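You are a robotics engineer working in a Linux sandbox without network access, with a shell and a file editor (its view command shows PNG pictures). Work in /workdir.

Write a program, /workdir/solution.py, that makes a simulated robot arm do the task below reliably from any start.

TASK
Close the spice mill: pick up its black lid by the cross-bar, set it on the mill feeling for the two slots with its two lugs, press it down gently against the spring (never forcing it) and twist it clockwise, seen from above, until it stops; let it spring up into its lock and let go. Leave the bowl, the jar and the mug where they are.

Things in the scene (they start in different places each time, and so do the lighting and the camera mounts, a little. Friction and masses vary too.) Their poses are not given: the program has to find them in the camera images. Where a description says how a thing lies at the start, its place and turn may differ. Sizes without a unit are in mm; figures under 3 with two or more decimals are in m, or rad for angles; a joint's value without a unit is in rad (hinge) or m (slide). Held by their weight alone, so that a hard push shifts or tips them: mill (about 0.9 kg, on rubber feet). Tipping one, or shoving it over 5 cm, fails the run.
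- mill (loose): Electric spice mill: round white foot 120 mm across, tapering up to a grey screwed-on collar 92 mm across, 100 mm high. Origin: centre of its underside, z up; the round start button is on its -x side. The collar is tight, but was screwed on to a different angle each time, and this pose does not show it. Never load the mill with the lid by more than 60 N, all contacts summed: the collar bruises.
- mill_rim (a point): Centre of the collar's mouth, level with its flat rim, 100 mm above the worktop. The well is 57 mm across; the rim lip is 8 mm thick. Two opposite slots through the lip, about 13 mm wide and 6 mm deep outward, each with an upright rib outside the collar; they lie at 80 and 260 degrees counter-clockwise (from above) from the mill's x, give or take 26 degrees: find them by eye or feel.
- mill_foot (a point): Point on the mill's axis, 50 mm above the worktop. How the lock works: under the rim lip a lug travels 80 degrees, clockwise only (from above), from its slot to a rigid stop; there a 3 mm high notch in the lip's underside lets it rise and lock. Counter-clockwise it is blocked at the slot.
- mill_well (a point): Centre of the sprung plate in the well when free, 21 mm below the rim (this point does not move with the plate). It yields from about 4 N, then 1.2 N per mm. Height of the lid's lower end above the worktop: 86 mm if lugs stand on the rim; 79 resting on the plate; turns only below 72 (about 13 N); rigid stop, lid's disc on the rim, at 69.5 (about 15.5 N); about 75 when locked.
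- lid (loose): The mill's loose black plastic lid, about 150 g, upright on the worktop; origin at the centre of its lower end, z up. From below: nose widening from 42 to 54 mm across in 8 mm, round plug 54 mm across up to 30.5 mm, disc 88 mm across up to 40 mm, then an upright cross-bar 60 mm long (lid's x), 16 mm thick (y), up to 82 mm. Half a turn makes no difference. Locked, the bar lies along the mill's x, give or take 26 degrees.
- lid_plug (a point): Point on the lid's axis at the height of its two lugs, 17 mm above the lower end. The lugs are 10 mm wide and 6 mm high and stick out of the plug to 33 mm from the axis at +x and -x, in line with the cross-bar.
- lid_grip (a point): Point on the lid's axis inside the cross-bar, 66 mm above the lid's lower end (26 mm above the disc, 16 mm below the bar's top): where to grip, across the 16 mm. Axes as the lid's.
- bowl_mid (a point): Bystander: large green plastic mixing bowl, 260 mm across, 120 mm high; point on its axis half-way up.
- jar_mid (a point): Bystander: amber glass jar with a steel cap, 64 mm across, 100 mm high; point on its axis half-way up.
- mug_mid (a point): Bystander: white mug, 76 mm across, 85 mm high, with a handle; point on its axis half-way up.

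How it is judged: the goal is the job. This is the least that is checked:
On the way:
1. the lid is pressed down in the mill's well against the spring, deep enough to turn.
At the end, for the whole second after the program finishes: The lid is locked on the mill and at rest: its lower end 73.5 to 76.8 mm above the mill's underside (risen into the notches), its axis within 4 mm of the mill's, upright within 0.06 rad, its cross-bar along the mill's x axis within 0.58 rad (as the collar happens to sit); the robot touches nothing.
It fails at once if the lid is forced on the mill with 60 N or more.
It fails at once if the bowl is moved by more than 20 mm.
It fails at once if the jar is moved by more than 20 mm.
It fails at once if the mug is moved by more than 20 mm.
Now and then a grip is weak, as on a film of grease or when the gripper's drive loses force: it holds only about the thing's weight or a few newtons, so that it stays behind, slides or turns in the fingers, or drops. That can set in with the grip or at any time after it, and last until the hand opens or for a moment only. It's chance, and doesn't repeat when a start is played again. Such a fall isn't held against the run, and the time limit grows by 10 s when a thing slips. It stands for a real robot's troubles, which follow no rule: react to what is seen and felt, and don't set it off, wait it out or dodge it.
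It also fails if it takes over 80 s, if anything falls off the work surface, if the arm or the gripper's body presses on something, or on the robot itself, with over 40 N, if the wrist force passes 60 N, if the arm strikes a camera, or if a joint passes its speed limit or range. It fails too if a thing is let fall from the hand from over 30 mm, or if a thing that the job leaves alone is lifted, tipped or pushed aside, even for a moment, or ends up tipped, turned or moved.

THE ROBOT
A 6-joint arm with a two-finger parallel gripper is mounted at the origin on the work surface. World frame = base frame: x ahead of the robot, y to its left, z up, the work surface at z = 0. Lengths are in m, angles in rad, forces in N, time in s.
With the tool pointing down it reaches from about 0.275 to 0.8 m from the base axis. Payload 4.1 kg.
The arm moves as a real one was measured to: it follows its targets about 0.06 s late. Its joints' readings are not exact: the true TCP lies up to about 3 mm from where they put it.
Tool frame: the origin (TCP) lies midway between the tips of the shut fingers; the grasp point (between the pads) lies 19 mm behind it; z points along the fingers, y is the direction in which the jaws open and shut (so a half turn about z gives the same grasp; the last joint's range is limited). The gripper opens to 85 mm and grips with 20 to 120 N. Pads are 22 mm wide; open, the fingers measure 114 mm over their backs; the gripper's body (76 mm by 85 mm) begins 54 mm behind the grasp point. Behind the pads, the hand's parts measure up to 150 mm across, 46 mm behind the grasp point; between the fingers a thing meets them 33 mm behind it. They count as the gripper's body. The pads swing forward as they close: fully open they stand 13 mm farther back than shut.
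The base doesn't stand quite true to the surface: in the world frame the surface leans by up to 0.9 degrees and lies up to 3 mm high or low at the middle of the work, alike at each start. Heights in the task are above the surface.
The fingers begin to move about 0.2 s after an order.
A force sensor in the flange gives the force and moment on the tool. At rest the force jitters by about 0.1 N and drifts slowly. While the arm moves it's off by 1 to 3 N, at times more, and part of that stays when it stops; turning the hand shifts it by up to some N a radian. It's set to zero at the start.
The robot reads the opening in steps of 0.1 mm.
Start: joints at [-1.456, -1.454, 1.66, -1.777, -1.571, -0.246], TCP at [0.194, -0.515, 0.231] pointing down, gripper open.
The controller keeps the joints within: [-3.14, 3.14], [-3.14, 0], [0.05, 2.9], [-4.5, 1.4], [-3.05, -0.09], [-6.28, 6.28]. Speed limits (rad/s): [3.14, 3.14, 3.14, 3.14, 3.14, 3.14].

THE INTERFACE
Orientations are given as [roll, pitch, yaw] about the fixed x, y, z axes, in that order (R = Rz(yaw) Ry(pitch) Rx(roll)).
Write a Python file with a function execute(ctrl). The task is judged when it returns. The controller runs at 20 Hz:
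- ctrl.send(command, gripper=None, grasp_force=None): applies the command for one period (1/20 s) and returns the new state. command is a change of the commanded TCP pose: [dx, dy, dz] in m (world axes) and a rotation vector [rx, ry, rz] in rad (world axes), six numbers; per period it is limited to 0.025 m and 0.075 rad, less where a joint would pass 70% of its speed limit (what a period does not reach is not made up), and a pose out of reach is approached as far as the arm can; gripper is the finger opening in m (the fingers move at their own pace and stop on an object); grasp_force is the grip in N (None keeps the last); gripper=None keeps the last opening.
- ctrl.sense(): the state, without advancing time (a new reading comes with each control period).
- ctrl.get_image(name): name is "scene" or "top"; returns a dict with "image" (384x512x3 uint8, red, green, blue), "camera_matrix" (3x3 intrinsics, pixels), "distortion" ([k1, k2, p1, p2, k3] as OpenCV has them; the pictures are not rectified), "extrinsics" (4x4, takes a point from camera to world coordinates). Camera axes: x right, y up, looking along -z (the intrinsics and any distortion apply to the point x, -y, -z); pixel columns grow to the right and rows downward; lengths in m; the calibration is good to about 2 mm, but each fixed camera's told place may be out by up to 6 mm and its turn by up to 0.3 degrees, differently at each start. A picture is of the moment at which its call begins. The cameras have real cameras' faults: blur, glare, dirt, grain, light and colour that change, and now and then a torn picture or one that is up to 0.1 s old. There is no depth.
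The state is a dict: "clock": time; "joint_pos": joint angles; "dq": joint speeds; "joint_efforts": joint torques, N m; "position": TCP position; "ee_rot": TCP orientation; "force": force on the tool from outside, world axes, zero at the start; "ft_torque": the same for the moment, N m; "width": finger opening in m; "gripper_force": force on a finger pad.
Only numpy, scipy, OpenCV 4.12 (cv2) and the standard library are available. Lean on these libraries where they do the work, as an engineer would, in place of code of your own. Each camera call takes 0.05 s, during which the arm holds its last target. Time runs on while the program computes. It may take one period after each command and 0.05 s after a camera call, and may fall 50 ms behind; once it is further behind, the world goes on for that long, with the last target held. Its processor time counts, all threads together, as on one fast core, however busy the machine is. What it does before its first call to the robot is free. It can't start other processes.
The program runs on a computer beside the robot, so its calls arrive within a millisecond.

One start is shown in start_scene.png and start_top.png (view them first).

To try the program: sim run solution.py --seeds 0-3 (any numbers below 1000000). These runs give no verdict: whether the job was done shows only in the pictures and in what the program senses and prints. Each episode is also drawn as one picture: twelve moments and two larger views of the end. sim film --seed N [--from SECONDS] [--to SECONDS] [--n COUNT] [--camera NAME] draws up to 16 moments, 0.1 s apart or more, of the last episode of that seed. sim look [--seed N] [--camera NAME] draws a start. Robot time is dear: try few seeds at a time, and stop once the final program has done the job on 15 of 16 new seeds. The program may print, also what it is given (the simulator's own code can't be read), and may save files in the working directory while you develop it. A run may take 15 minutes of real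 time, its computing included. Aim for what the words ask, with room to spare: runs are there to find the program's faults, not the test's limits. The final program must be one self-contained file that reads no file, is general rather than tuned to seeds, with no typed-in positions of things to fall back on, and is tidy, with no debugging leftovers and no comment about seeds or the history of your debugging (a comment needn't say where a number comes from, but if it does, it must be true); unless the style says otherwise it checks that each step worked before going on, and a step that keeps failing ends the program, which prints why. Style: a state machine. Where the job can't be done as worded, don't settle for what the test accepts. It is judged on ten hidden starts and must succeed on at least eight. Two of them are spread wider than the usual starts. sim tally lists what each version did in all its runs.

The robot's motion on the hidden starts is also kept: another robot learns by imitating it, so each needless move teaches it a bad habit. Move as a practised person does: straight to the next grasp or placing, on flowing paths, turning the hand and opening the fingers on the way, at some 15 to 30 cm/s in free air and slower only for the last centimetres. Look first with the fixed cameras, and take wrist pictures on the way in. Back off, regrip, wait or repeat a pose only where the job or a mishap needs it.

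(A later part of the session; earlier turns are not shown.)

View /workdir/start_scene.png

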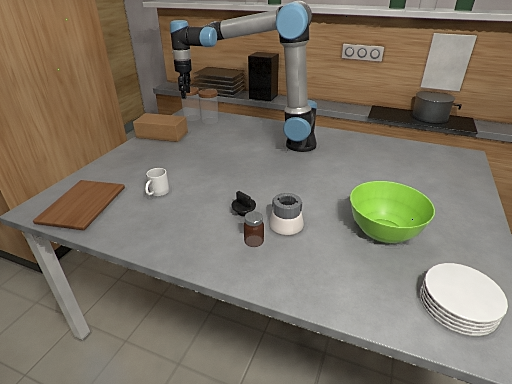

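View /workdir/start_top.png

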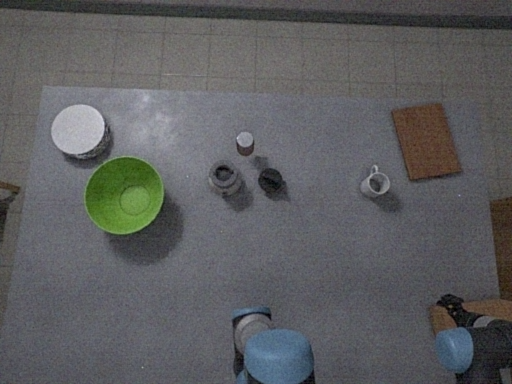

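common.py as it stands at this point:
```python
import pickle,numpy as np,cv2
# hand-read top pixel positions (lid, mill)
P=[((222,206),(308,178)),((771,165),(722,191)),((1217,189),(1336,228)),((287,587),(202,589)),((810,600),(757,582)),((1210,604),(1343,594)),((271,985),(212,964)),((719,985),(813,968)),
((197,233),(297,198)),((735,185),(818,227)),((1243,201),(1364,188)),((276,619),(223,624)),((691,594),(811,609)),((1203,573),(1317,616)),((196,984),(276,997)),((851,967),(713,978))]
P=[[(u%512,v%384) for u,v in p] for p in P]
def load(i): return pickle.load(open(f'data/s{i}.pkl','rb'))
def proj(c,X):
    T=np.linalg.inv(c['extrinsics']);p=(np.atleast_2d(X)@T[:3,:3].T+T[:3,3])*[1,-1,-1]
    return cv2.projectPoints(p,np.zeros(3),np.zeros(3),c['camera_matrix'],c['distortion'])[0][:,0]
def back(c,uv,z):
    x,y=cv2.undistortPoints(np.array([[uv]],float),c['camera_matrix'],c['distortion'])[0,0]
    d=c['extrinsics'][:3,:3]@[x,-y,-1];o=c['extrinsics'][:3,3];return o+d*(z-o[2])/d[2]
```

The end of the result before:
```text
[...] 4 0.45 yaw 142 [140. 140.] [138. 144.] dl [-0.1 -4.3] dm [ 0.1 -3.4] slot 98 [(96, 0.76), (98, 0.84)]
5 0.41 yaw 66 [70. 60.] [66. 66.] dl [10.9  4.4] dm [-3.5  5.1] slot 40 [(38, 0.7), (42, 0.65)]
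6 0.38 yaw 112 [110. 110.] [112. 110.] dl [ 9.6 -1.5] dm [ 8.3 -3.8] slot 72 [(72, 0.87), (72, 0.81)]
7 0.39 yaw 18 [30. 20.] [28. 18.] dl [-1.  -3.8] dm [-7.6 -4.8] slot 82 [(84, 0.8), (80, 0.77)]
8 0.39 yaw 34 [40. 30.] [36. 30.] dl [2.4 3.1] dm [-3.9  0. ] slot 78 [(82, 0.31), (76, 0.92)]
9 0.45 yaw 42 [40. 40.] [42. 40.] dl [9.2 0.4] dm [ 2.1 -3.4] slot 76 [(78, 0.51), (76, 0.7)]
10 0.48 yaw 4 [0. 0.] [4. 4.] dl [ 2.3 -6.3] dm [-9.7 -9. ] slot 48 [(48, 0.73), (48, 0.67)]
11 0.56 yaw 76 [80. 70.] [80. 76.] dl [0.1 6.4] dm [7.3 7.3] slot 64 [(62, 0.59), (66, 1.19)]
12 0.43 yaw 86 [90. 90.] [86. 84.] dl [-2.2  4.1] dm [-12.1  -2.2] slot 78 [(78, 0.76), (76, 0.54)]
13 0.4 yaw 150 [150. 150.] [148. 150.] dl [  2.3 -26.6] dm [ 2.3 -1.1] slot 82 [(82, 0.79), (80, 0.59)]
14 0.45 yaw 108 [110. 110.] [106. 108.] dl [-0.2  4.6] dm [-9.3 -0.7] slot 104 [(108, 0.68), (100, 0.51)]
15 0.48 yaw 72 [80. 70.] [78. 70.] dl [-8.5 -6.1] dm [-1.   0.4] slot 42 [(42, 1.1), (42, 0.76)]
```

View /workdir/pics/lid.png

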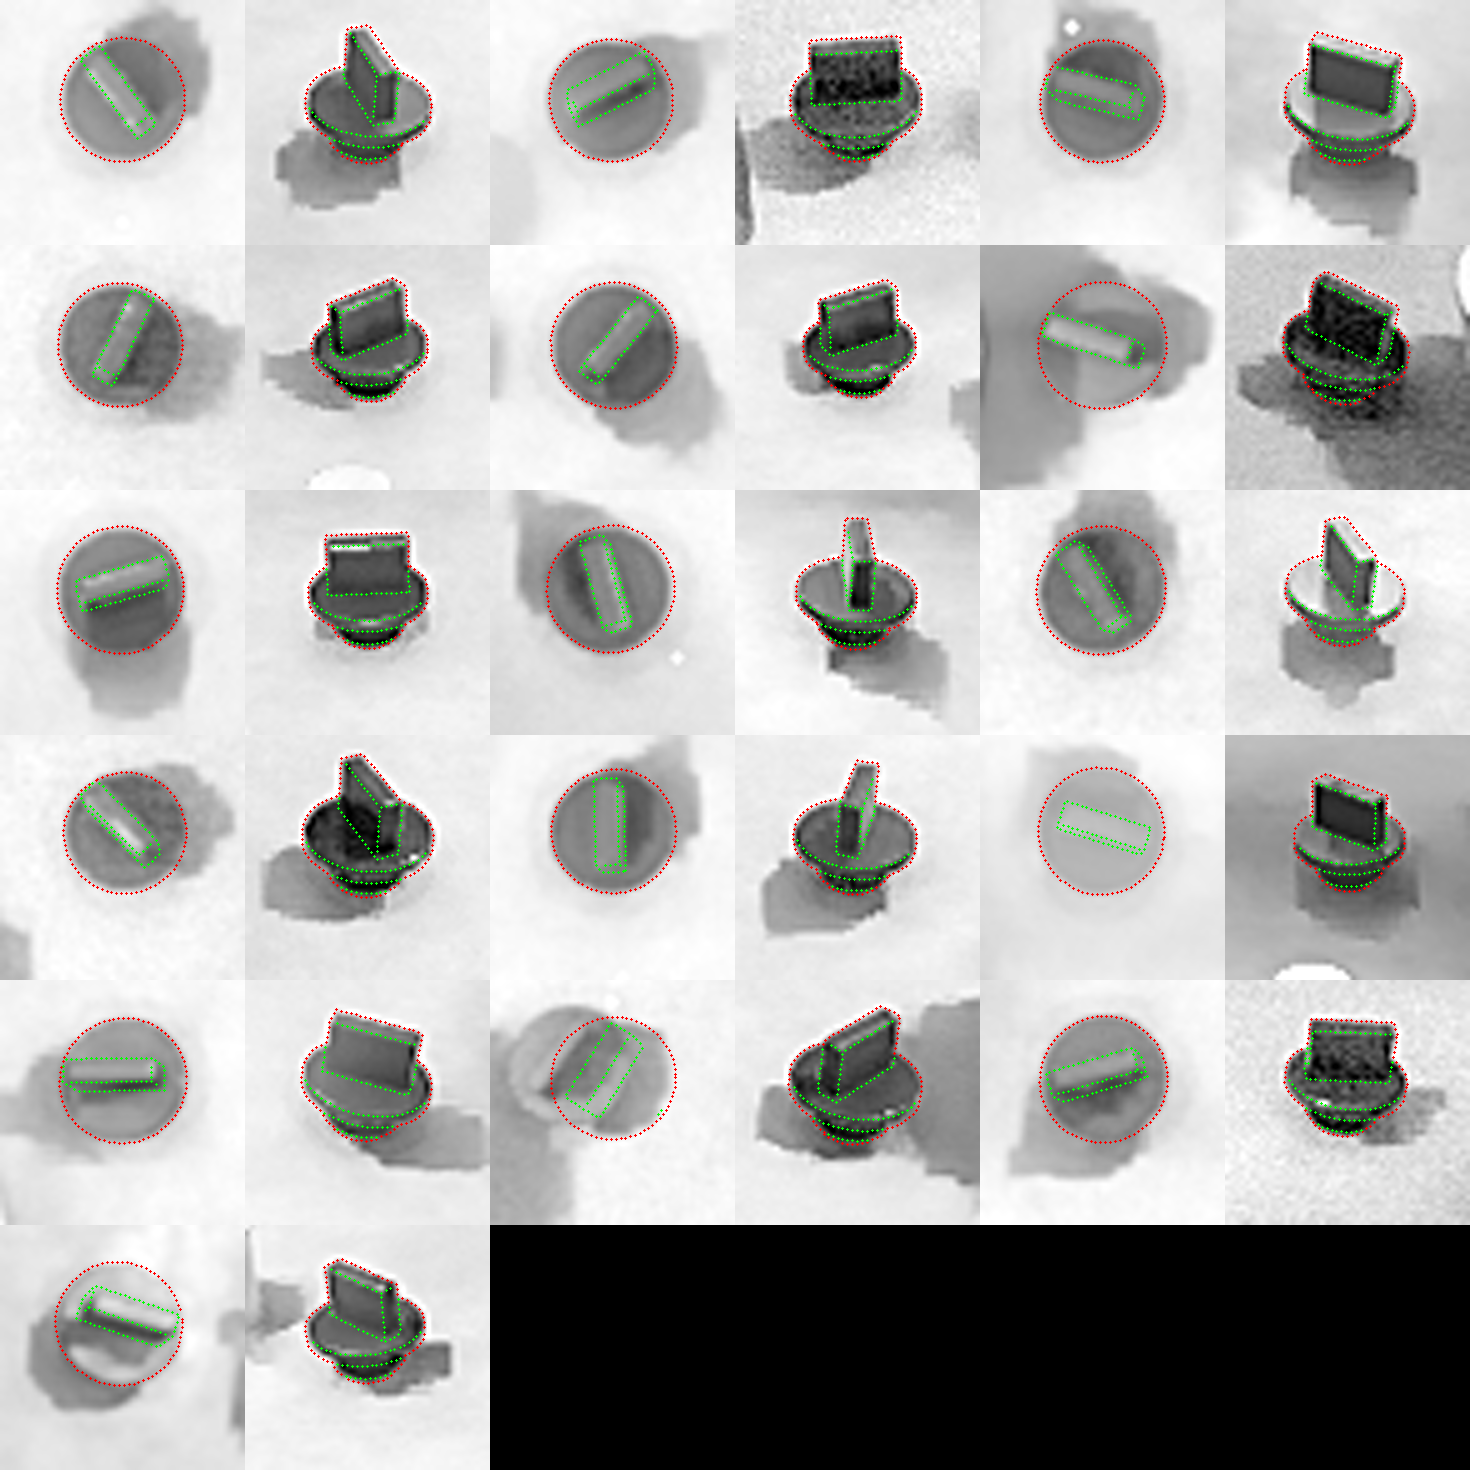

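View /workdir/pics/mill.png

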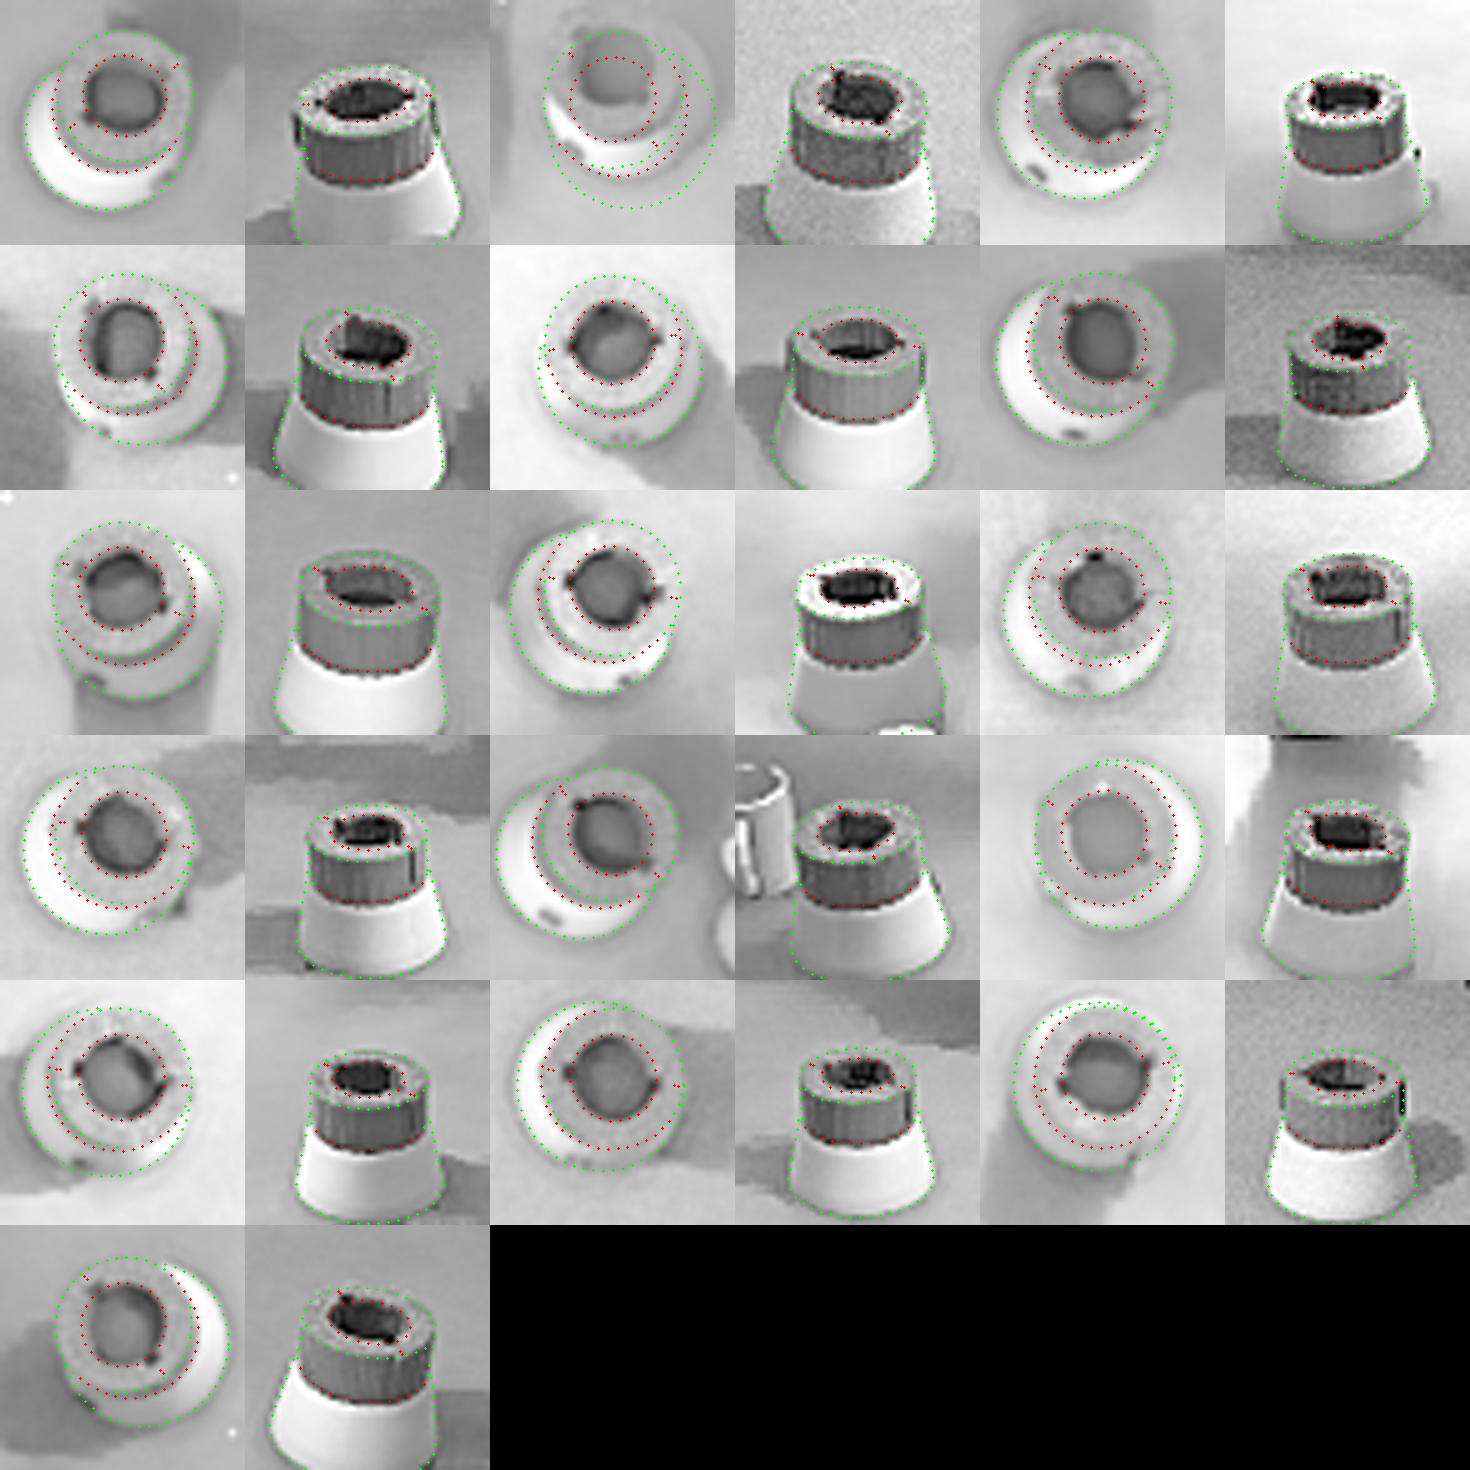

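```bash
cd /workdir; cat > probe.py <<'E'
import numpy as np, pickle
from scipy.spatial.transform import Rotation as Ro
def execute(ctrl):
    s=ctrl.sense();cmd=np.r_[s['position'],0,0,0.];log=[]
    def step(d,tag):
        nonlocal s,cmd
        cmd=cmd+d;s=ctrl.send(d,0.0,60);log.append((tag,cmd.copy(),s))
    def go(p,yaw=None,v=.2):
        a=cmd.copy();b=np.r_[p,0,0,cmd[5] if yaw is None else yaw];n=int(max(np.linalg.norm(b[:3]-a[:3])/v,abs(b[5]-a[5])/.6,.5)*20)
        for i in range(1,n+1):
            t=i/n;step(a+(b-a)*(10*t**3-15*t**4+6*t**5)-cmd,'go')
    for k,(x,y) in enumerate([(.33,-.28),(.7,-.2),(.7,.18),(.33,.22),(.36,0)]):
        go([x,y,.15]);go([x,y,.014])
        for i in range(5):step(np.zeros(6),'wait')
        f0=s['force'].copy()
        while s['force'][2]-f0[2]<2 and cmd[2]>-.015: step(np.r_[0,0,-.0003,0,0,0],'down%d'%k)
        for i in range(5):step(np.zeros(6),'hold%d'%k)
        print(x,y,cmd[2],s['position'],s['force']-f0,f0)
        if k<4: go([x,y,.15])
    go([.36,0,.1]);
    for y in(1.4,0):
        go([.36,0,.1],y)
        for i in range(8):step(np.zeros(6),'wait')
    pickle.dump(log,open('data/probe.pkl','wb'))
E
sim run probe.py --seeds 4; python3 -c "
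import pickle,numpy as np
np.set_printoptions(precision=2,suppress=True,linewidth=200)
L=pickle.load(open('data/probe.pkl','rb'))
for i,(t,c,s) in enumerate(L):
  if t[:4]=='hold' or (i+4<len(L) and L[i+4][0][:4]=='hold') or (i%4==0 and (i<110 or i>len(L)-130)): print(round(s['clock'],2),t,c[:3]*1e3,round(c[5],2),(s['position']-c[:3])*1e3,s['force'],s['ft_torque']*100,round(s['width']*1e3,1))
"
```

```text
seed 4: ran (35.1 s)
  peaks (forces smoothed over 0.04 s; joint_speed as a share of its limit): {'wrist_N': 31.97, 'joint_speed': 0.45}
  printed:
    0.33 -0.28 -0.0021999999999999837 [ 0.33004076 -0.28005815 -0.00189646] [-3.120493    5.30029469 13.13390058] [-0.17077678  0.61347248  0.25280889]
    0.7 -0.2 -0.0021999999999999837 [ 0.70005255 -0.20002467 -0.00172596] [-4.20474927  2.28866931  6.60053477] [ 0.73648045 -0.01377208 -0.15501592]
    0.7 0.18 0.0026000000000000155 [0.70003209 0.18001265 0.00288804] [-2.8012365  -0.15947282  4.47408837] [ 0.61025538 -0.02907345 -0.05512091]
    0.33 0.22 0.003800000000000015 [0.33009626 0.22003197 0.00416514] [-8.07566267 -2.76603573 18.41250461] [0.09605509 0.08967853 0.39442318]
    0.36 0 0.001100000000000016 [ 3.60119025e-01 -2.18353522e-05  1.51794433e-03] [-12.05984916   4.20969504  28.1748042 ] [ 0.16640319 -0.13357478  0.07671193]
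seed 4 drawn, picture: /workdir/pics/film_17_4.png
1 run
0.05 go [ 194.23 -514.46  231.27] 0.0 [-0.04 -0.09  0.03] [-0.07 -0.04 -0.1 ] [-0.68  0.51 -0.61] 85.4
0.25 go [ 199.98 -504.53  227.82] 0.0 [-2.8  -4.81  1.61] [-0.37 -0.94  1.23] [-8.6   4.41 -1.32] 79.9
0.45 go [ 220.32 -469.4   215.65] 0.0 [ -7.11 -12.35   4.18] [-0.7   0.75  0.63] [-9.72  5.48 -0.69] 51.5
0.65 go [ 253.02 -412.94  196.08] 0.0 [ -9.79 -17.18   5.91] [ 0.34 -0.7   0.46] [-3.42 -0.32 -0.16] 20.2
0.85 go [ 288.55 -351.58  174.81] 0.0 [ -9.51 -16.72   5.81] [ 0.49  2.05 -0.17] [ 6.43 -3.27 -0.76] 0.0
1.05 go [ 315.94 -304.28  158.42] 0.0 [ -6.43 -11.17   3.93] [1.5  2.48 0.73] [12.21 -7.49 -0.58] 0.0
1.25 go [ 328.59 -282.44  150.85] 0.0 [-2.16 -3.64  1.31] [1.17 0.98 0.02] [11.1  -6.84 -0.31] 0.0
1.45 go [ 330.   -280.    149.45] 0.0 [0.04 0.05 0.49] [1.02 0.09 0.66] [ 2.25 -2.14 -0.36] 0.0
1.65 go [ 330.  -280.   110.4] 0.0 [ 0.42 -0.61 17.4 ] [-0.19 -1.27  2.78] [-2.14 -3.55 -0.06] 0.0
1.85 go [ 330.   -280.     37.58] 0.0 [ 0.11 -0.16 18.74] [ 1.6   1.3  -1.06] [ 1.23 -0.6  -0.41] 0.0
2.05 go [ 330. -280.   14.] 0.0 [-0.4   0.53  0.86] [ 0.17  0.74 -1.09] [ 1.67 -0.52 -1.22] 0.0
2.25 wait [ 330. -280.   14.] 0.0 [-0.03  0.02 -0.08] [0.07 0.72 0.27] [ 2.42 -1.27 -1.54] 0.0
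2.45 down0 [ 330.  -280.    13.1] 0.0 [ 0.   -0.01  0.35] [0.19 0.25 0.7 ] [ 1.76 -0.13 -0.14] 0.0
2.65 down0 [ 330.  -280.    11.9] 0.0 [-0.    0.    0.34] [0.07 0.66 0.6 ] [ 2.11  0.08 -1.15] 0.0
2.85 down0 [ 330.  -280.    10.7] 0.0 [-0.    0.    0.34] [0.35 0.84 0.42] [ 2.35 -0.24 -0.44] 0.0
3.05 down0 [ 330.  -280.     9.5] 0.0 [-0.01 -0.    0.34] [0.12 0.13 0.08] [ 1.01 -0.   -0.45] 0.0
3.25 down0 [ 330.  -280.     8.3] 0.0 [-0.01 -0.    0.33] [0.46 0.49 0.08] [ 0.65 -1.14 -0.17] 0.0
3.45 down0 [ 330.  -280.     7.1] 0.0 [-0.01 -0.01  0.34] [ 1.6  -0.06  0.61] [ 1.25 -2.96 -0.63] 0.0
3.65 down0 [ 330.  -280.     5.9] 0.0 [-0.   -0.01  0.34] [ 1.14  0.67 -0.13] [ 2.61 -3.38 -1.33] 0.0
3.85 down0 [ 330.  -280.     4.7] 0.0 [-0.   -0.01  0.34] [0.5  0.7  0.59] [ 2.22 -0.93 -0.98] 0.0
4.05 down0 [ 330.  -280.     3.5] 0.0 [ 0.   -0.01  0.34] [0.6  0.48 0.03] [ 2.51 -1.51 -0.98] 0.0
4.25 down0 [ 330.  -280.     2.3] 0.0 [-0.   -0.    0.34] [0.72 0.07 0.3 ] [ 0.75 -1.72 -0.89] 0.0
4.45 down0 [ 330.  -280.     1.1] 0.0 [-0.   -0.01  0.34] [0.46 0.15 0.27] [ 1.05 -1.13 -0.75] 0.0
4.65 down0 [ 330.  -280.    -0.1] 0.0 [-0.   -0.    0.34] [0.75 0.43 0.2 ] [ 1.4  -1.18 -0.26] 0.0
4.85 down0 [ 330.  -280.    -1.3] 0.0 [ 0.   -0.01  0.34] [0.69 0.26 0.73] [ 0.79 -1.11 -0.27] 0.0
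4.9 down0 [ 330.  -280.    -1.6] 0.0 [-0.   -0.01  0.34] [1.03 0.3  0.14] [ 1.96 -2.68 -0.83] 0.0
4.95 down0 [ 330.  -280.    -1.9] 0.0 [-0.    0.    0.34] [0.51 0.61 0.37] [ 2.02 -1.41 -0.5 ] 0.0
5.0 down0 [ 330.  -280.    -2.2] 0.0 [ 0.01 -0.02  0.36] [-0.61  2.47  6.65] [58.66 32.09 -0.34] 0.0
5.05 hold0 [ 330.  -280.    -2.2] 0.0 [ 0.04 -0.06  0.27] [-3.67  6.71 16.45] [177.86 120.6   -0.79] 0.0
5.1 hold0 [ 330.  -280.    -2.2] 0.0 [ 0.04 -0.05  0.29] [-3.61  6.4  14.72] [164.24 114.23  -0.88] 0.0
5.15 hold0 [ 330.  -280.    -2.2] 0.0 [ 0.04 -0.06  0.3 ] [-3.46  6.2  13.9 ] [154.58 109.16  -0.44] 0.0
5.2 hold0 [ 330.  -280.    -2.2] 0.0 [ 0.05 -0.06  0.31] [-3.29  5.85 13.6 ] [151.86 106.58  -0.9 ] 0.0
5.25 hold0 [ 330.  -280.    -2.2] 0.0 [ 0.04 -0.06  0.3 ] [-3.29  5.91 13.39] [150.61 105.99  -0.38] 0.0
5.45 go [ 330.   -280.     16.35] 0.0 [ -0.28   0.37 -10.16] [ 0.03 -0.24 -3.21] [ 0.68 -1.17 -0.68] 0.0
11.3 down1 [ 700.  -200.    -1.3] 0.0 [-0.01 -0.01  0.34] [-0.03  0.57  0.4 ] [ 2.35  0.07 -0.48] 0.0
11.35 down1 [ 700.  -200.    -1.6] 0.0 [-0.01  0.    0.33] [0.01 0.4  0.26] [ 1.95  0.46 -0.57] 0.0
11.4 down1 [ 700.  -200.    -1.9] 0.0 [-0.01 -0.    0.34] [0.15 0.89 0.42] [ 2.49 -0.13 -0.61] 0.0
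11.45 down1 [ 700.  -200.    -2.2] 0.0 [ 0.03 -0.01  0.48] [-2.37  2.04  5.95] [35.35 73.25  0.39] 0.0
11.5 hold1 [ 700.  -200.    -2.2] 0.0 [ 0.05 -0.02  0.45] [-3.55  2.23  7.73] [ 49.11 109.23   0.91] 0.0
11.55 hold1 [ 700.  -200.    -2.2] 0.0 [ 0.06 -0.02  0.46] [-3.38  2.08  7.06] [ 45.29 103.15   0.56] 0.0
11.6 hold1 [ 700.  -200.    -2.2] 0.0 [ 0.06 -0.02  0.47] [-3.39  2.01  6.76] [43.43 99.86  0.52] 0.0
11.65 hold1 [ 700.  -200.    -2.2] 0.0 [ 0.05 -0.02  0.47] [-3.35  1.83  6.59] [43.59 98.87  0.1 ] 0.0
11.7 hold1 [ 700.  -200.    -2.2] 0.0 [ 0.05 -0.02  0.47] [-3.47  2.27  6.45] [43.8  98.75  0.37] 0.0
17.0 down2 [700.  180.    3.5] 0.0 [-0.01 -0.01  0.34] [-0.13  0.2   0.4 ] [0.85 0.97 0.1 ] 0.0
17.05 down2 [700.  180.    3.2] 0.0 [-0.01  0.    0.34] [0.43 0.46 0.5 ] [ 1.16  0.7  -0.8 ] 0.0
17.1 down2 [700.  180.    2.9] 0.0 [-0.01 -0.01  0.34] [0.06 0.32 0.27] [ 1.56  0.22 -0.09] 0.0
17.15 down2 [700.  180.    2.6] 0.0 [-0.01  0.    0.34] [-0.27  0.28  2.19] [ 1.86  7.42 -0.1 ] 0.0
17.2 hold2 [700.  180.    2.6] 0.0 [0.04 0.   0.27] [-2.77 -0.17  5.37] [-7.42 73.31  0.77] 0.0
17.25 hold2 [700.  180.    2.6] 0.0 [0.03 0.01 0.29] [-2.22 -0.38  4.6 ] [-8.6  66.12  1.31] 0.0
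17.3 hold2 [700.  180.    2.6] 0.0 [0.03 0.01 0.29] [-2.2  -0.2   4.27] [-7.44 63.63  0.81] 0.0
17.35 hold2 [700.  180.    2.6] 0.0 [0.03 0.   0.29] [-2.31 -0.17  4.38] [-8.19 62.52  1.01] 0.0
17.4 hold2 [700.  180.    2.6] 0.0 [0.03 0.01 0.29] [-2.19 -0.19  4.42] [-7.05 62.97  0.74] 0.0
22.4 down3 [330.  220.    4.7] 0.0 [-0.01  0.    0.34] [0.81 0.82 0.66] [ 2.02 -1.53 -1.47] 0.0
22.45 down3 [330.  220.    4.4] 0.0 [-0.01 -0.    0.34] [ 0.54  1.08 -0.  ] [ 2.79 -1.27 -1.32] 0.0
22.5 down3 [330.  220.    4.1] 0.0 [-0.02 -0.    0.34] [0.57 0.71 0.29] [ 2.28 -1.03 -1.27] 0.0
22.55 down3 [330.  220.    3.8] 0.0 [0.04 0.01 0.4 ] [-4.14 -1.17 12.37] [-37.02 127.44   0.6 ] 0.0
22.6 hold3 [330.  220.    3.8] 0.0 [0.1  0.03 0.34] [-8.89 -2.86 22.04] [-81.52 258.56   1.4 ] 0.0
22.65 hold3 [330.  220.    3.8] 0.0 [0.11 0.03 0.35] [-8.58 -2.78 20.16] [-80.9 245.5   1. ] 0.0
22.7 hold3 [330.  220.    3.8] 0.0 [0.1  0.03 0.36] [-8.14 -2.56 19.27] [-78.12 232.73   0.61] 0.0
22.75 hold3 [330.  220.    3.8] 0.0 [0.1  0.03 0.37] [-7.92 -2.65 18.78] [-76.94 229.04   1.32] 0.0
22.8 hold3 [330.  220.    3.8] 0.0 [0.1  0.03 0.37] [-7.98 -2.68 18.81] [-76.64 227.79   1.08] 0.0
27.45 down4 [360.    0.    2.3] 0.0 [-0.02 -0.    0.33] [0.56 0.22 0.79] [ 1.88 -0.91 -1.22] 0.0
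27.5 down4 [360.   0.   2.] 0.0 [-0.01 -0.    0.34] [0.64 0.27 0.75] [ 1.25 -0.51 -0.97] 0.0
27.55 down4 [360.    0.    1.7] 0.0 [-0.01 -0.    0.34] [0.56 0.4  0.88] [ 1.61 -0.7  -0.86] 0.0
27.6 down4 [360.    0.    1.4] 0.0 [-0.01 -0.01  0.34] [0.03 0.47 1.68] [ 3.89  2.93 -0.78] 0.0
27.65 down4 [360.    0.    1.1] 0.0 [ 0.07 -0.02  0.45] [-8.02  3.19 20.96] [ 87.07 227.07   0.2 ] 0.0
27.7 hold4 [360.    0.    1.1] 0.0 [ 0.12 -0.02  0.39] [-13.25   5.06  32.38] [133.68 375.73  -0.76] 0.0
27.75 hold4 [360.    0.    1.1] 0.0 [ 0.13 -0.03  0.41] [-12.64   4.44  30.28] [123.75 362.61  -0.54] 0.0
27.8 hold4 [360.    0.    1.1] 0.0 [ 0.13 -0.02  0.42] [-12.32   4.33  28.72] [116.35 347.06  -0.58] 0.0
27.85 hold4 [360.    0.    1.1] 0.0 [ 0.13 -0.03  0.42] [-11.83   3.9   28.22] [114.68 341.71   0.65] 0.0
27.9 hold4 [360.    0.    1.1] 0.0 [ 0.12 -0.02  0.42] [-11.89   4.08  28.25] [113.8  340.86   0.1 ] 0.0
28.05 go [360.     0.    17.23] 0.0 [ -0.51   0.15 -10.35] [ 0.08  0.83 -3.81] [ 1.18  1.01 -1.07] 0.0
28.25 go [360.     0.    83.87] 0.0 [  0.22  -0.08 -18.17] [0.31 0.53 1.41] [-0.3  -3.29 -0.47] 0.0
28.45 go [360.   0. 100.] 0.0 [ 0.52 -0.17  0.3 ] [0.8  0.45 0.48] [ 0.01 -1.28 -0.43] 0.0
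28.65 go [360.   0. 100.] 0.02 [-0.01 -0.    0.04] [0.18 0.   0.29] [0.28 0.11 0.37] 0.0
28.85 go [360.   0. 100.] 0.08 [-0.01  0.    0.  ] [ 0.53 -0.05 -0.64] [-0.13 -0.45 -0.09] 0.0
29.05 go [360.   0. 100.] 0.2 [-0.02 -0.   -0.  ] [1.11 0.15 0.28] [ 0.87 -4.28 -1.26] 0.0
29.25 go [360.   0. 100.] 0.37 [-0.01 -0.    0.  ] [ 0.05 -1.33 -1.21] [-2.54 -4.46 -0.22] 0.0
29.45 go [360.   0. 100.] 0.59 [-0.01 -0.    0.  ] [ 2.34 -0.29  0.32] [-1.5  -5.86  0.62] 0.0
29.65 go [360.   0. 100.] 0.81 [-0.01 -0.01  0.  ] [ 2.89 -0.99 -0.73] [-5.39 -6.17  2.53] 0.0
29.85 go [360.   0. 100.] 1.03 [-0.02 -0.01 -0.  ] [ 4.26 -1.84  0.54] [ -4.75 -11.14   3.03] 0.0
30.05 go [360.   0. 100.] 1.2 [-0.01 -0.    0.  ] [ 4.16 -1.44  0.18] [ -3.97 -11.42   3.69] 0.0
30.25 go [360.   0. 100.] 1.32 [-0.01 -0.    0.  ] [ 4.76 -0.83 -0.52] [ -3.22 -14.72   4.75] 0.0
30.45 go [360.   0. 100.] 1.38 [-0.01 -0.01  0.  ] [ 5.31 -0.69 -0.66] [ -1.21 -15.31   4.64] 0.0
30.65 go [360.   0. 100.] 1.4 [-0.01 -0.    0.  ] [ 4.68 -0.24 -0.1 ] [ -0.76 -14.11   4.5 ] 0.0
30.85 wait [360.   0. 100.] 1.4 [-0.02 -0.01 -0.  ] [ 4.81 -0.21 -0.37] [ -0.9  -13.92   3.63] 0.0
31.05 wait [360.   0. 100.] 1.4 [-0.02  0.   -0.  ] [ 5.02 -0.39 -0.44] [  0.37 -14.87   4.5 ] 0.0
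31.25 go [360.   0. 100.] 1.4 [-0.01 -0.    0.  ] [ 5.07 -0.52 -0.27] [ -0.69 -14.95   4.83] 0.0
31.45 go [360.   0. 100.] 1.36 [-0.01 -0.    0.01] [ 4.2  -0.76 -0.35] [ -3.32 -13.69   4.8 ] 0.0
31.65 go [360.   0. 100.] 1.27 [-0.02 -0.    0.  ] [ 3.46 -0.83  0.36] [ -3.87 -12.94   4.52] 0.0
31.85 go [360.   0. 100.] 1.12 [-0.02 -0.    0.  ] [ 4.86 -1.52  0.25] [ -4.24 -13.68   3.61] 0.0
32.05 go [360.   0. 100.] 0.92 [-0.02 -0.   -0.  ] [ 3.31 -1.3   0.56] [-4.3  -8.25  2.39] 0.0
32.25 go [360.   0. 100.] 0.7 [-0.02 -0.   -0.  ] [ 3.06 -1.22 -0.94] [-2.9  -9.47  2.61] 0.0
32.45 go [360.   0. 100.] 0.48 [-0.01 -0.    0.01] [ 1.64 -0.26 -1.16] [-1.55 -5.01  1.19] 0.0
32.65 go [360.   0. 100.] 0.28 [-0.01 -0.    0.  ] [ 0.66 -0.54 -0.04] [-0.57 -2.7   0.11] 0.0
32.85 go [360.   0. 100.] 0.13 [-0.01  0.    0.  ] [-0.3  -0.03 -0.1 ] [ 0.16 -0.19 -0.1 ] 0.0
33.05 go [360.   0. 100.] 0.04 [-0.01 -0.    0.  ] [ 0.56 -0.5  -0.15] [-0.86 -1.51 -0.15] 0.0
33.25 go [360.   0. 100.] 0.0 [-0.02 -0.   -0.  ] [ 0.99 -0.11 -0.05] [ 0.93 -1.32 -0.13] 0.0
33.45 wait [360.   0. 100.] 0.0 [-0.01 -0.    0.  ] [ 0.69  0.54 -0.32] [ 1.27 -2.07 -1.33] 0.0
33.65 wait [360.   0. 100.] 0.0 [-0.01 -0.    0.  ] [ 0.86  0.58 -0.52] [ 1.3  -2.13 -1.34] 0.0
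```

```bash
cd /workdir; cat > part_vision.py <<'E'
"""Close the spice mill: pick up the lid, feel it into the slots, press, twist and let it lock.

All poses are in the worktop's frame: the base frame, levelled to the work surface.
"""
import cv2
import numpy as np
from scipy.ndimage import gaussian_filter1d
from scipy.spatial.transform import Rotation

MM, DEG, DT = 0.001, np.pi / 180, 0.05
UP = np.array([0.0, 0.0, 1.0])

# The work surface in the base frame, measured by touching it with the fingertips.
WORKTOP_R = Rotation.from_rotvec([0.0123, 0.0025, 0.0]).as_matrix()
WORKTOP_ORIGIN = np.array([0.0, 0.0, 2.5 * MM])

# Round parts as (lower z, lower radius, upper z, upper radius), from below.
LID_PARTS = [(0.0, 0.021, 0.008, 0.027), (0.008, 0.027, 0.0305, 0.027), (0.0305, 0.044, 0.040, 0.044)]
MILL_PARTS = [(0.004, 0.060, 0.064, 0.048), (0.064, 0.046, 0.100, 0.046)]
DISC_TOP, BAR_TOP, BAR_LENGTH, BAR_WIDTH = 0.040, 0.082, 0.060, 0.016
RIM_Z, WELL_RADIUS = 0.100, 0.0285


def yaw_matrix(yaw):
    return Rotation.from_rotvec(yaw * UP).as_matrix()


def nearest_half_turn(angle, reference):
    return reference + (angle - reference + np.pi / 2) % np.pi - np.pi / 2


# ---------------------------------------------------------------- seeing

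class View:
    """One camera's rectified picture, its edge fields and its projection."""

    def __init__(self, frames):
        shot = frames[0]
        K = shot["camera_matrix"]
        stack = np.array([cv2.cvtColor(f["image"].astype(np.float32), cv2.COLOR_RGB2GRAY) for f in frames])
        # Leaving out each pixel's extremes removes a torn frame and some grain.
        grey = (stack.sum(0) - stack.max(0) - stack.min(0)) / (len(stack) - 2)
        maps = cv2.initUndistortRectifyMap(K, shot["distortion"], None, K, grey.shape[::-1], cv2.CV_32FC1)
        self.grey = cv2.remap(grey, *maps, cv2.INTER_CUBIC, borderMode=cv2.BORDER_REPLICATE).clip(0)
        pose = np.eye(4)
        pose[:3, :3] = WORKTOP_R.T @ shot["extrinsics"][:3, :3]
        pose[:3, 3] = self.eye = WORKTOP_R.T @ (shot["extrinsics"][:3, 3] - WORKTOP_ORIGIN)
        self.P = K @ np.diag([1.0, -1.0, -1.0]) @ np.linalg.inv(pose)[:3]
        self.coarse = self._edge_field(blur=1.1, flatten=1.0)
        self.fine = self._edge_field(blur=0.6, flatten=0.6)

    def _edge_field(self, blur, flatten):
        """Gradient of log brightness, flattened so that faint edges count nearly as much as strong ones."""
        smooth = np.log(cv2.GaussianBlur(self.grey, (0, 0), blur) + 25)
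        gx, gy = cv2.Scharr(smooth, -1, 1, 0) / 32, cv2.Scharr(smooth, -1, 0, 1) / 32
        scale = (gx * gx + gy * gy + 0.025 ** 2) ** (-flatten / 2)
        return cv2.merge([gx * scale, gy * scale])

    def project(self, points):
        h = points @ self.P[:, :3].T + self.P[:, 3]
        return h[..., :2] / h[..., 2:]

    def ray(self, pixel):
        d = np.linalg.solve(self.P[:, :3], np.r_[pixel, 1.0])
        return d / np.linalg.norm(d)

    def on_level(self, pixel, z):
        d = self.ray(pixel)
        return self.eye + d * (z - self.eye[2]) / d[2]


class Template:
    """A model's visible edges in one picture, relative to the pixel of its reference point."""

    def __init__(self, anchor, points, normals, dark_inside, weights):
        self.anchor = anchor
        self.offsets = (points - anchor).astype(np.float32)
        self.normals = normals.astype(np.float32)
        self.reversed_worth = np.where(dark_inside, 0.4, 1.0).astype(np.float32)
        self.weights = weights.astype(np.float32)

    def score(self, field, anchors, stride=1, mode=cv2.INTER_LINEAR):
        """How well the picture's edges follow the model's, with the reference point at each anchor."""
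        g = sample(field, anchors.astype(np.float32)[:, None] + self.offsets[::stride], mode)
        nx, ny = self.normals[::stride].T
        across = g[..., 0] * nx + g[..., 1] * ny
        along = g[..., 0] * ny - g[..., 1] * nx
        fit = np.maximum(across, -across * self.reversed_worth[::stride]) - 0.5 * np.abs(along)
        return fit @ self.weights[::stride] / self.weights[::stride].sum()


def sample(image, pixels, mode):
    return cv2.remap(image, pixels.astype(np.float32, copy=False), None, mode)


def grid(half, step):
    a = np.arange(-half, half + step / 2, step)
    return np.stack(np.meshgrid(a, a), -1).reshape(-1, 2)


def ring(radius, z, n=32):
    a = np.linspace(0, 2 * np.pi, n, endpoint=False)
    return np.c_[radius * np.cos(a), radius * np.sin(a), np.full(n, z)]


def hull(pixels):
    return cv2.convexHull(pixels.astype(np.float32))[:, 0].astype(float)


def sides(polygon):
    """Unit directions and lengths of a polygon's sides."""
    side = np.concatenate([polygon[1:], polygon[:1]]) - polygon
    length = np.hypot(side[:, 0], side[:, 1]) + 1e-9
    return side / length[:, None], length


def depth_inside(polygon, pixels):
    """How far pixels lie inside a convex polygon (negative outside)."""
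    inward = sides(polygon)[0][:, ::-1] * (-1, 1)
    return (pixels @ inward.T - (polygon * inward).sum(1)).min(1)


def outline(polygon):
    """Points a pixel apart on a convex polygon, and its outward normals there."""
    along, length = sides(polygon)
    end = np.cumsum(length)
    s = np.arange(0.5, end[-1])
    i = np.searchsorted(end, s)
    return polygon[i] + along[i] * (s - end[i] + length[i])[:, None], along[i, ::-1] * (1, -1)


def visible_edges(solids):
    """Edges of convex solids, given far to near as (silhouette, faces) in pixels.

    Returns points, normals, each point's solid, and whether it is on the outline of the whole.
    """
    edges = []
    for k, (silhouette, faces) in enumerate(solids):
        points, normals = outline(silhouette)
        outer = np.ones(len(points), bool)
        for j, face in enumerate(faces):
            p, n = outline(face)
            new = depth_inside(silhouette, p) > 0.7
            for earlier in faces[:j]:
                new &= depth_inside(earlier, p) < -0.1
            points, normals = np.vstack([points, p[new]]), np.vstack([normals, n[new]])
            outer = np.append(outer, np.zeros(new.sum(), bool))
        seen = np.ones(len(points), bool)
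        for m, (other, _) in enumerate(solids):
            if m < k:
                outer &= depth_inside(other, points) < 0.3
            elif m > k:
                seen &= depth_inside(other, points) < -0.3
        edges.append((points[seen], normals[seen], np.full(seen.sum(), k), outer[seen]))
    return [np.concatenate(column) for column in zip(*edges)]


def round_solid(to_pixels, eye, part):
    z0, r0, z1, r1 = part
    low, high = to_pixels(ring(r0, z0)), to_pixels(ring(r1, z1))
    faces = [hull(high)] if eye[2] > z1 else [hull(low)] if eye[2] < z0 else []
    return hull(np.vstack([low, high])), faces


def bar_solid(to_pixels, eye):
    limits = [(-BAR_LENGTH / 2, BAR_LENGTH / 2), (-BAR_WIDTH / 2, BAR_WIDTH / 2), (DISC_TOP, BAR_TOP)]
    corners = np.stack(np.meshgrid(*limits), -1).reshape(-1, 3)
    pixels = to_pixels(corners)
    faces = [hull(pixels[corners[:, axis] == level]) for axis in range(3)
             for level, way in zip(limits[axis], (-1, 1)) if (eye[axis] - level) * way > 0]
    return hull(pixels), faces


def lid_template(view, centre, R=None):
    """The lid, by the middle of its disc's top. Without R: upright, and only its round parts."""
    axes = np.eye(3) if R is None else R
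    origin = centre - axes[:, 2] * DISC_TOP
    eye = (view.eye - origin) @ axes

    def to_pixels(points):
        return view.project(points @ axes.T + origin)

    solids = [round_solid(to_pixels, eye, part) for part in LID_PARTS]
    if R is not None:
        solids.append(bar_solid(to_pixels, eye))
    points, normals, _, outer = visible_edges(solids if eye[2] > DISC_TOP else solids[::-1])
    return Template(view.project(centre), points, normals, outer, np.where(outer, 1.0, 0.7))


def mill_template(view, rim):
    """The mill, by the centre of its mouth."""
    origin = rim - RIM_Z * UP

    def to_pixels(points):
        return view.project(points + origin)

    foot, collar = (round_solid(to_pixels, view.eye - origin, part) for part in MILL_PARTS)
    mouth = hull(to_pixels(ring(WELL_RADIUS, RIM_Z)))
    points, normals, solid, _ = visible_edges([(foot[0], []), collar, (mouth, [])])
    on_foot = (solid == 1) & (depth_inside(collar[0], points) < 0.1) & (depth_inside(foot[0], points) > 1.5)
    return Template(view.project(rim), points, normals, on_foot | (solid == 2), np.where(solid == 2, 2.5, 1.0))


def scan(views, template_at, z, count=4):
    """The places within reach where a round model fits both pictures best."""
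    tile, step = 0.2, 0.008
    offsets = np.pad(grid((tile - step) / 2, step), ((0, 0), (0, 1)))
    middles = [np.array([x, y, z]) for x in (0.33, 0.53, 0.73) for y in np.arange(-2, 3) * tile]
    places = np.vstack([m + offsets for m in middles])
    scores = np.concatenate([sum(template_at(v, m).score(v.coarse, v.project(m + offsets), stride=4)
                                 for v in views) for m in middles])
    best = []
    for _ in range(count):
        best.append(places[scores.argmax()])
        scores[np.linalg.norm(places - best[-1], axis=1) < 0.04] = -np.inf
    return best


def align(views, templates, reach):
    """Slide each camera's template to its best pixel, the cameras held to agree roughly in shift.

    Returns the pixels and the mean score on the coarse edge field.
    """
    shifts = grid(reach, 1.0)
    anchors = [t.anchor + shifts for t in templates]
    scores = [t.score(v.coarse, a, stride=2) for v, t, a in zip(views, templates, anchors)]
    best = [s.argmax() for s in scores]
    return [a[i] for a, i in zip(anchors, best)], np.mean([s[i] for s, i in zip(scores, best)])


def polish(view, template, pixel):
    """A template's best pixel near the given one, to a fifth of a pixel."""
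    for half, step in ((1.2, 0.6), (0.4, 0.2)):
        anchors = pixel + grid(half, step)
        pixel = anchors[template.score(view.fine, anchors, mode=cv2.INTER_CUBIC).argmax()]
    return pixel


def triangulate(views, pixels, z):
    """The point at height z that is closest to the rays through the pixels."""
    A = [np.eye(3) - np.outer(d, d) for d in (v.ray(p) for v, p in zip(views, pixels))]
    b = [a @ (v.eye - z * UP) for a, v in zip(A, views)]
    return np.r_[np.linalg.lstsq(np.vstack(A)[:, :2], np.concatenate(b), rcond=None)[0], z]


def locate(views, template_at, z):
    """Find a round model: its place, and its score."""
    fits = [align(views, [template_at(v, p) for v in views], 3) for p in scan(views, template_at, z)]
    pixels, score = max(fits, key=lambda fit: fit[1])
    return triangulate(views, pixels, z), score


def find_mill(views):
    """The mill's mouth, the same as each camera alone sees it, the slots' direction and the score."""
    rim, score = locate(views, mill_template, RIM_Z)
    templates = [mill_template(v, rim) for v in views]
    pixels = [polish(v, t, p) for v, t, p in zip(views, templates, align(views, templates, 3)[0])]
    seen = [v.on_level(p, RIM_Z) for v, p in zip(views, pixels)]
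    darkness = sum(slot_darkness(v, r) for v, r in zip(views, seen))
    return triangulate(views, pixels, RIM_Z), seen, darkness.argmax() * DEG, score


def slot_darkness(view, rim):
    """For each degree of a half turn, how much the lip is notched on both sides of the mouth."""
    def brightness(*radii):
        points = np.array([ring(r, 0.0, 360) for r in radii]) + rim
        return sample(view.grey, view.project(points), cv2.INTER_CUBIC).mean(0)

    contrast = np.median(brightness(0.038, 0.040)) - np.median(brightness(0.020, 0.024))
    lip = brightness(0.031, 0.0325, 0.034).reshape(2, 180).sum(0) / max(contrast, 5.0)
    return gaussian_filter1d(lip, 20, mode="wrap") - gaussian_filter1d(lip, 5, mode="wrap")


def find_lid(views):
    """The middle of the upright lid's disc, the bar's direction and the score."""
    centre, _ = locate(views, lid_template, DISC_TOP)

    def fit(yaw, reach):
        return align(views, [lid_template(v, centre, yaw_matrix(yaw)) for v in views], reach)

    yaw = max(np.arange(0, 180, 15) * DEG, key=lambda a: fit(a, 3)[1])
    pixels, score = fit(yaw, 3)
    yaws = yaw + np.arange(-12, 13, 4) * DEG
    scores = [sum(lid_template(v, centre, yaw_matrix(a)).score(v.fine, p + grid(1, 0.5)).max()
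                  for v, p in zip(views, pixels)) for a in yaws]
    yaw = yaws[np.argmax(scores)]
    pixels = [polish(v, lid_template(v, centre, yaw_matrix(yaw)), p) for v, p in zip(views, pixels)]
    return triangulate(views, pixels, DISC_TOP), yaw, score, [v.on_level(p,DISC_TOP) for v,p in zip(views,pixels)]

E
cat > t3.py <<'E'
from common import *
from part_vision import *
import time
np.set_printoptions(precision=1,suppress=True,linewidth=200)
cv2.setNumThreads(1)
for i in range(16):
    d=load(i);t0=time.process_time()
    V=[View(d[n][:4]) for n in('top','scene')];t1=time.process_time()
    M,ms,a,sm=find_mill(V);t2=time.process_time()
    L,yaw,sl,ls=find_lid(V);t3=time.process_time()
    e=[int(1e3*np.linalg.norm((X-back(d['top'][0],P[i][k],X[2]))[:2])) for k,X in enumerate((L,M))]
    dl=(ls[0]-ls[1])[:2]*1e3;dm=(ms[0]-ms[1])[:2]*1e3
    print(i,np.diff([t0,t1,t2,t3])*1e3,e,'yaw',round(yaw/DEG),'slot',round(a/DEG),[int(slot_darkness(v,r).argmax()) for v,r in zip(V,ms)],'sc %.2f %.2f'%(sl,sm),dl,dm,dl-dm)
E
OPENBLAS_NUM_THREADS=1 python3 t3.py
```

```text
0 [ 69.2 205.6 343.4] [2, 14] yaw 34 slot 118 [119, 117] sc 0.75 0.76 [-13.3   8.8] [-12.5   3.9] [-0.8  4.9]
1 [ 65.8 171.1 364.4] [3, 4] yaw 116 slot 42 [42, 41] sc 0.78 0.61 [18.7  0.8] [20.3  2.9] [-1.5 -2. ]
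2 [ 53.1 204.  347.9] [8, 6] yaw 79 slot 65 [64, 67] sc 0.73 0.76 [6.9 0.5] [4.7 5.6] [ 2.2 -5. ]
3 [ 52.3 156.  272.5] [6, 12] yaw 150 slot 32 [35, 30] sc 0.77 0.70 [ 1.3 -7.9] [ 2.2 -3.6] [-0.9 -4.3]
4 [ 49.5 213.3 414.6] [4, 14] yaw 135 slot 97 [96, 97] sc 0.79 0.72 [-1.1 -2.8] [-3.4 -4.8] [2.3 2. ]
5 [ 59.4 232.6 375.9] [10, 7] yaw 64 slot 40 [38, 41] sc 0.58 0.75 [2.6 2.6] [0.3 6.5] [ 2.3 -3.9]
6 [ 43.3 142.9 337. ] [3, 11] yaw 113 slot 72 [71, 72] sc 0.78 0.77 [ 8.4 -1.8] [ 2.3 -5. ] [6.1 3.2]
7 [ 33.2 164.3 286.5] [0, 9] yaw 19 slot 82 [84, 80] sc 0.76 0.70 [-6.2 -4. ] [-6.1 -3.3] [-0.1 -0.7]
8 [ 37.9 180.8 352.5] [5, 6] yaw 34 slot 78 [84, 76] sc 0.70 0.74 [-4.7  0.7] [-3.8 -0.4] [-0.9  1.2]
9 [ 49.1 203.5 405.8] [5, 3] yaw 41 slot 76 [78, 75] sc 0.76 0.76 [ 5.8 -1.6] [ 3.4 -2.1] [2.5 0.6]
10 [ 64.4 192.7 329.6] [3, 5] yaw 4 slot 48 [48, 48] sc 0.77 0.73 [-2.  -7.1] [-5.3 -6.6] [ 3.3 -0.5]
11 [ 41.  168.6 388.9] [5, 3] yaw 79 slot 64 [62, 65] sc 0.72 0.70 [-1.7  4.3] [1.9 6.4] [-3.6 -2.1]
12 [ 60.9 224.4 391.8] [4, 3] yaw 86 slot 77 [77, 77] sc 0.72 0.74 [-8.   2.9] [-10.6  -1.5] [2.6 4.4]
13 [ 52.  216.1 443.5] [10, 7] yaw 150 slot 81 [82, 79] sc 0.67 0.76 [  2.3 -17.4] [ 3.4 -0.2] [ -1.  -17.2]
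14 [ 56.8 200.9 365.4] [3, 1] yaw 109 slot 108 [107, 110] sc 0.74 0.69 [-6.9  2.7] [-9.7  1.7] [2.8 1.1]
15 [ 66.4 236.2 419.6] [7, 6] yaw 71 slot 41 [42, 41] sc 0.67 0.72 [-21.6  10.1] [-6.3 -0.6] [-15.4  10.7]
```

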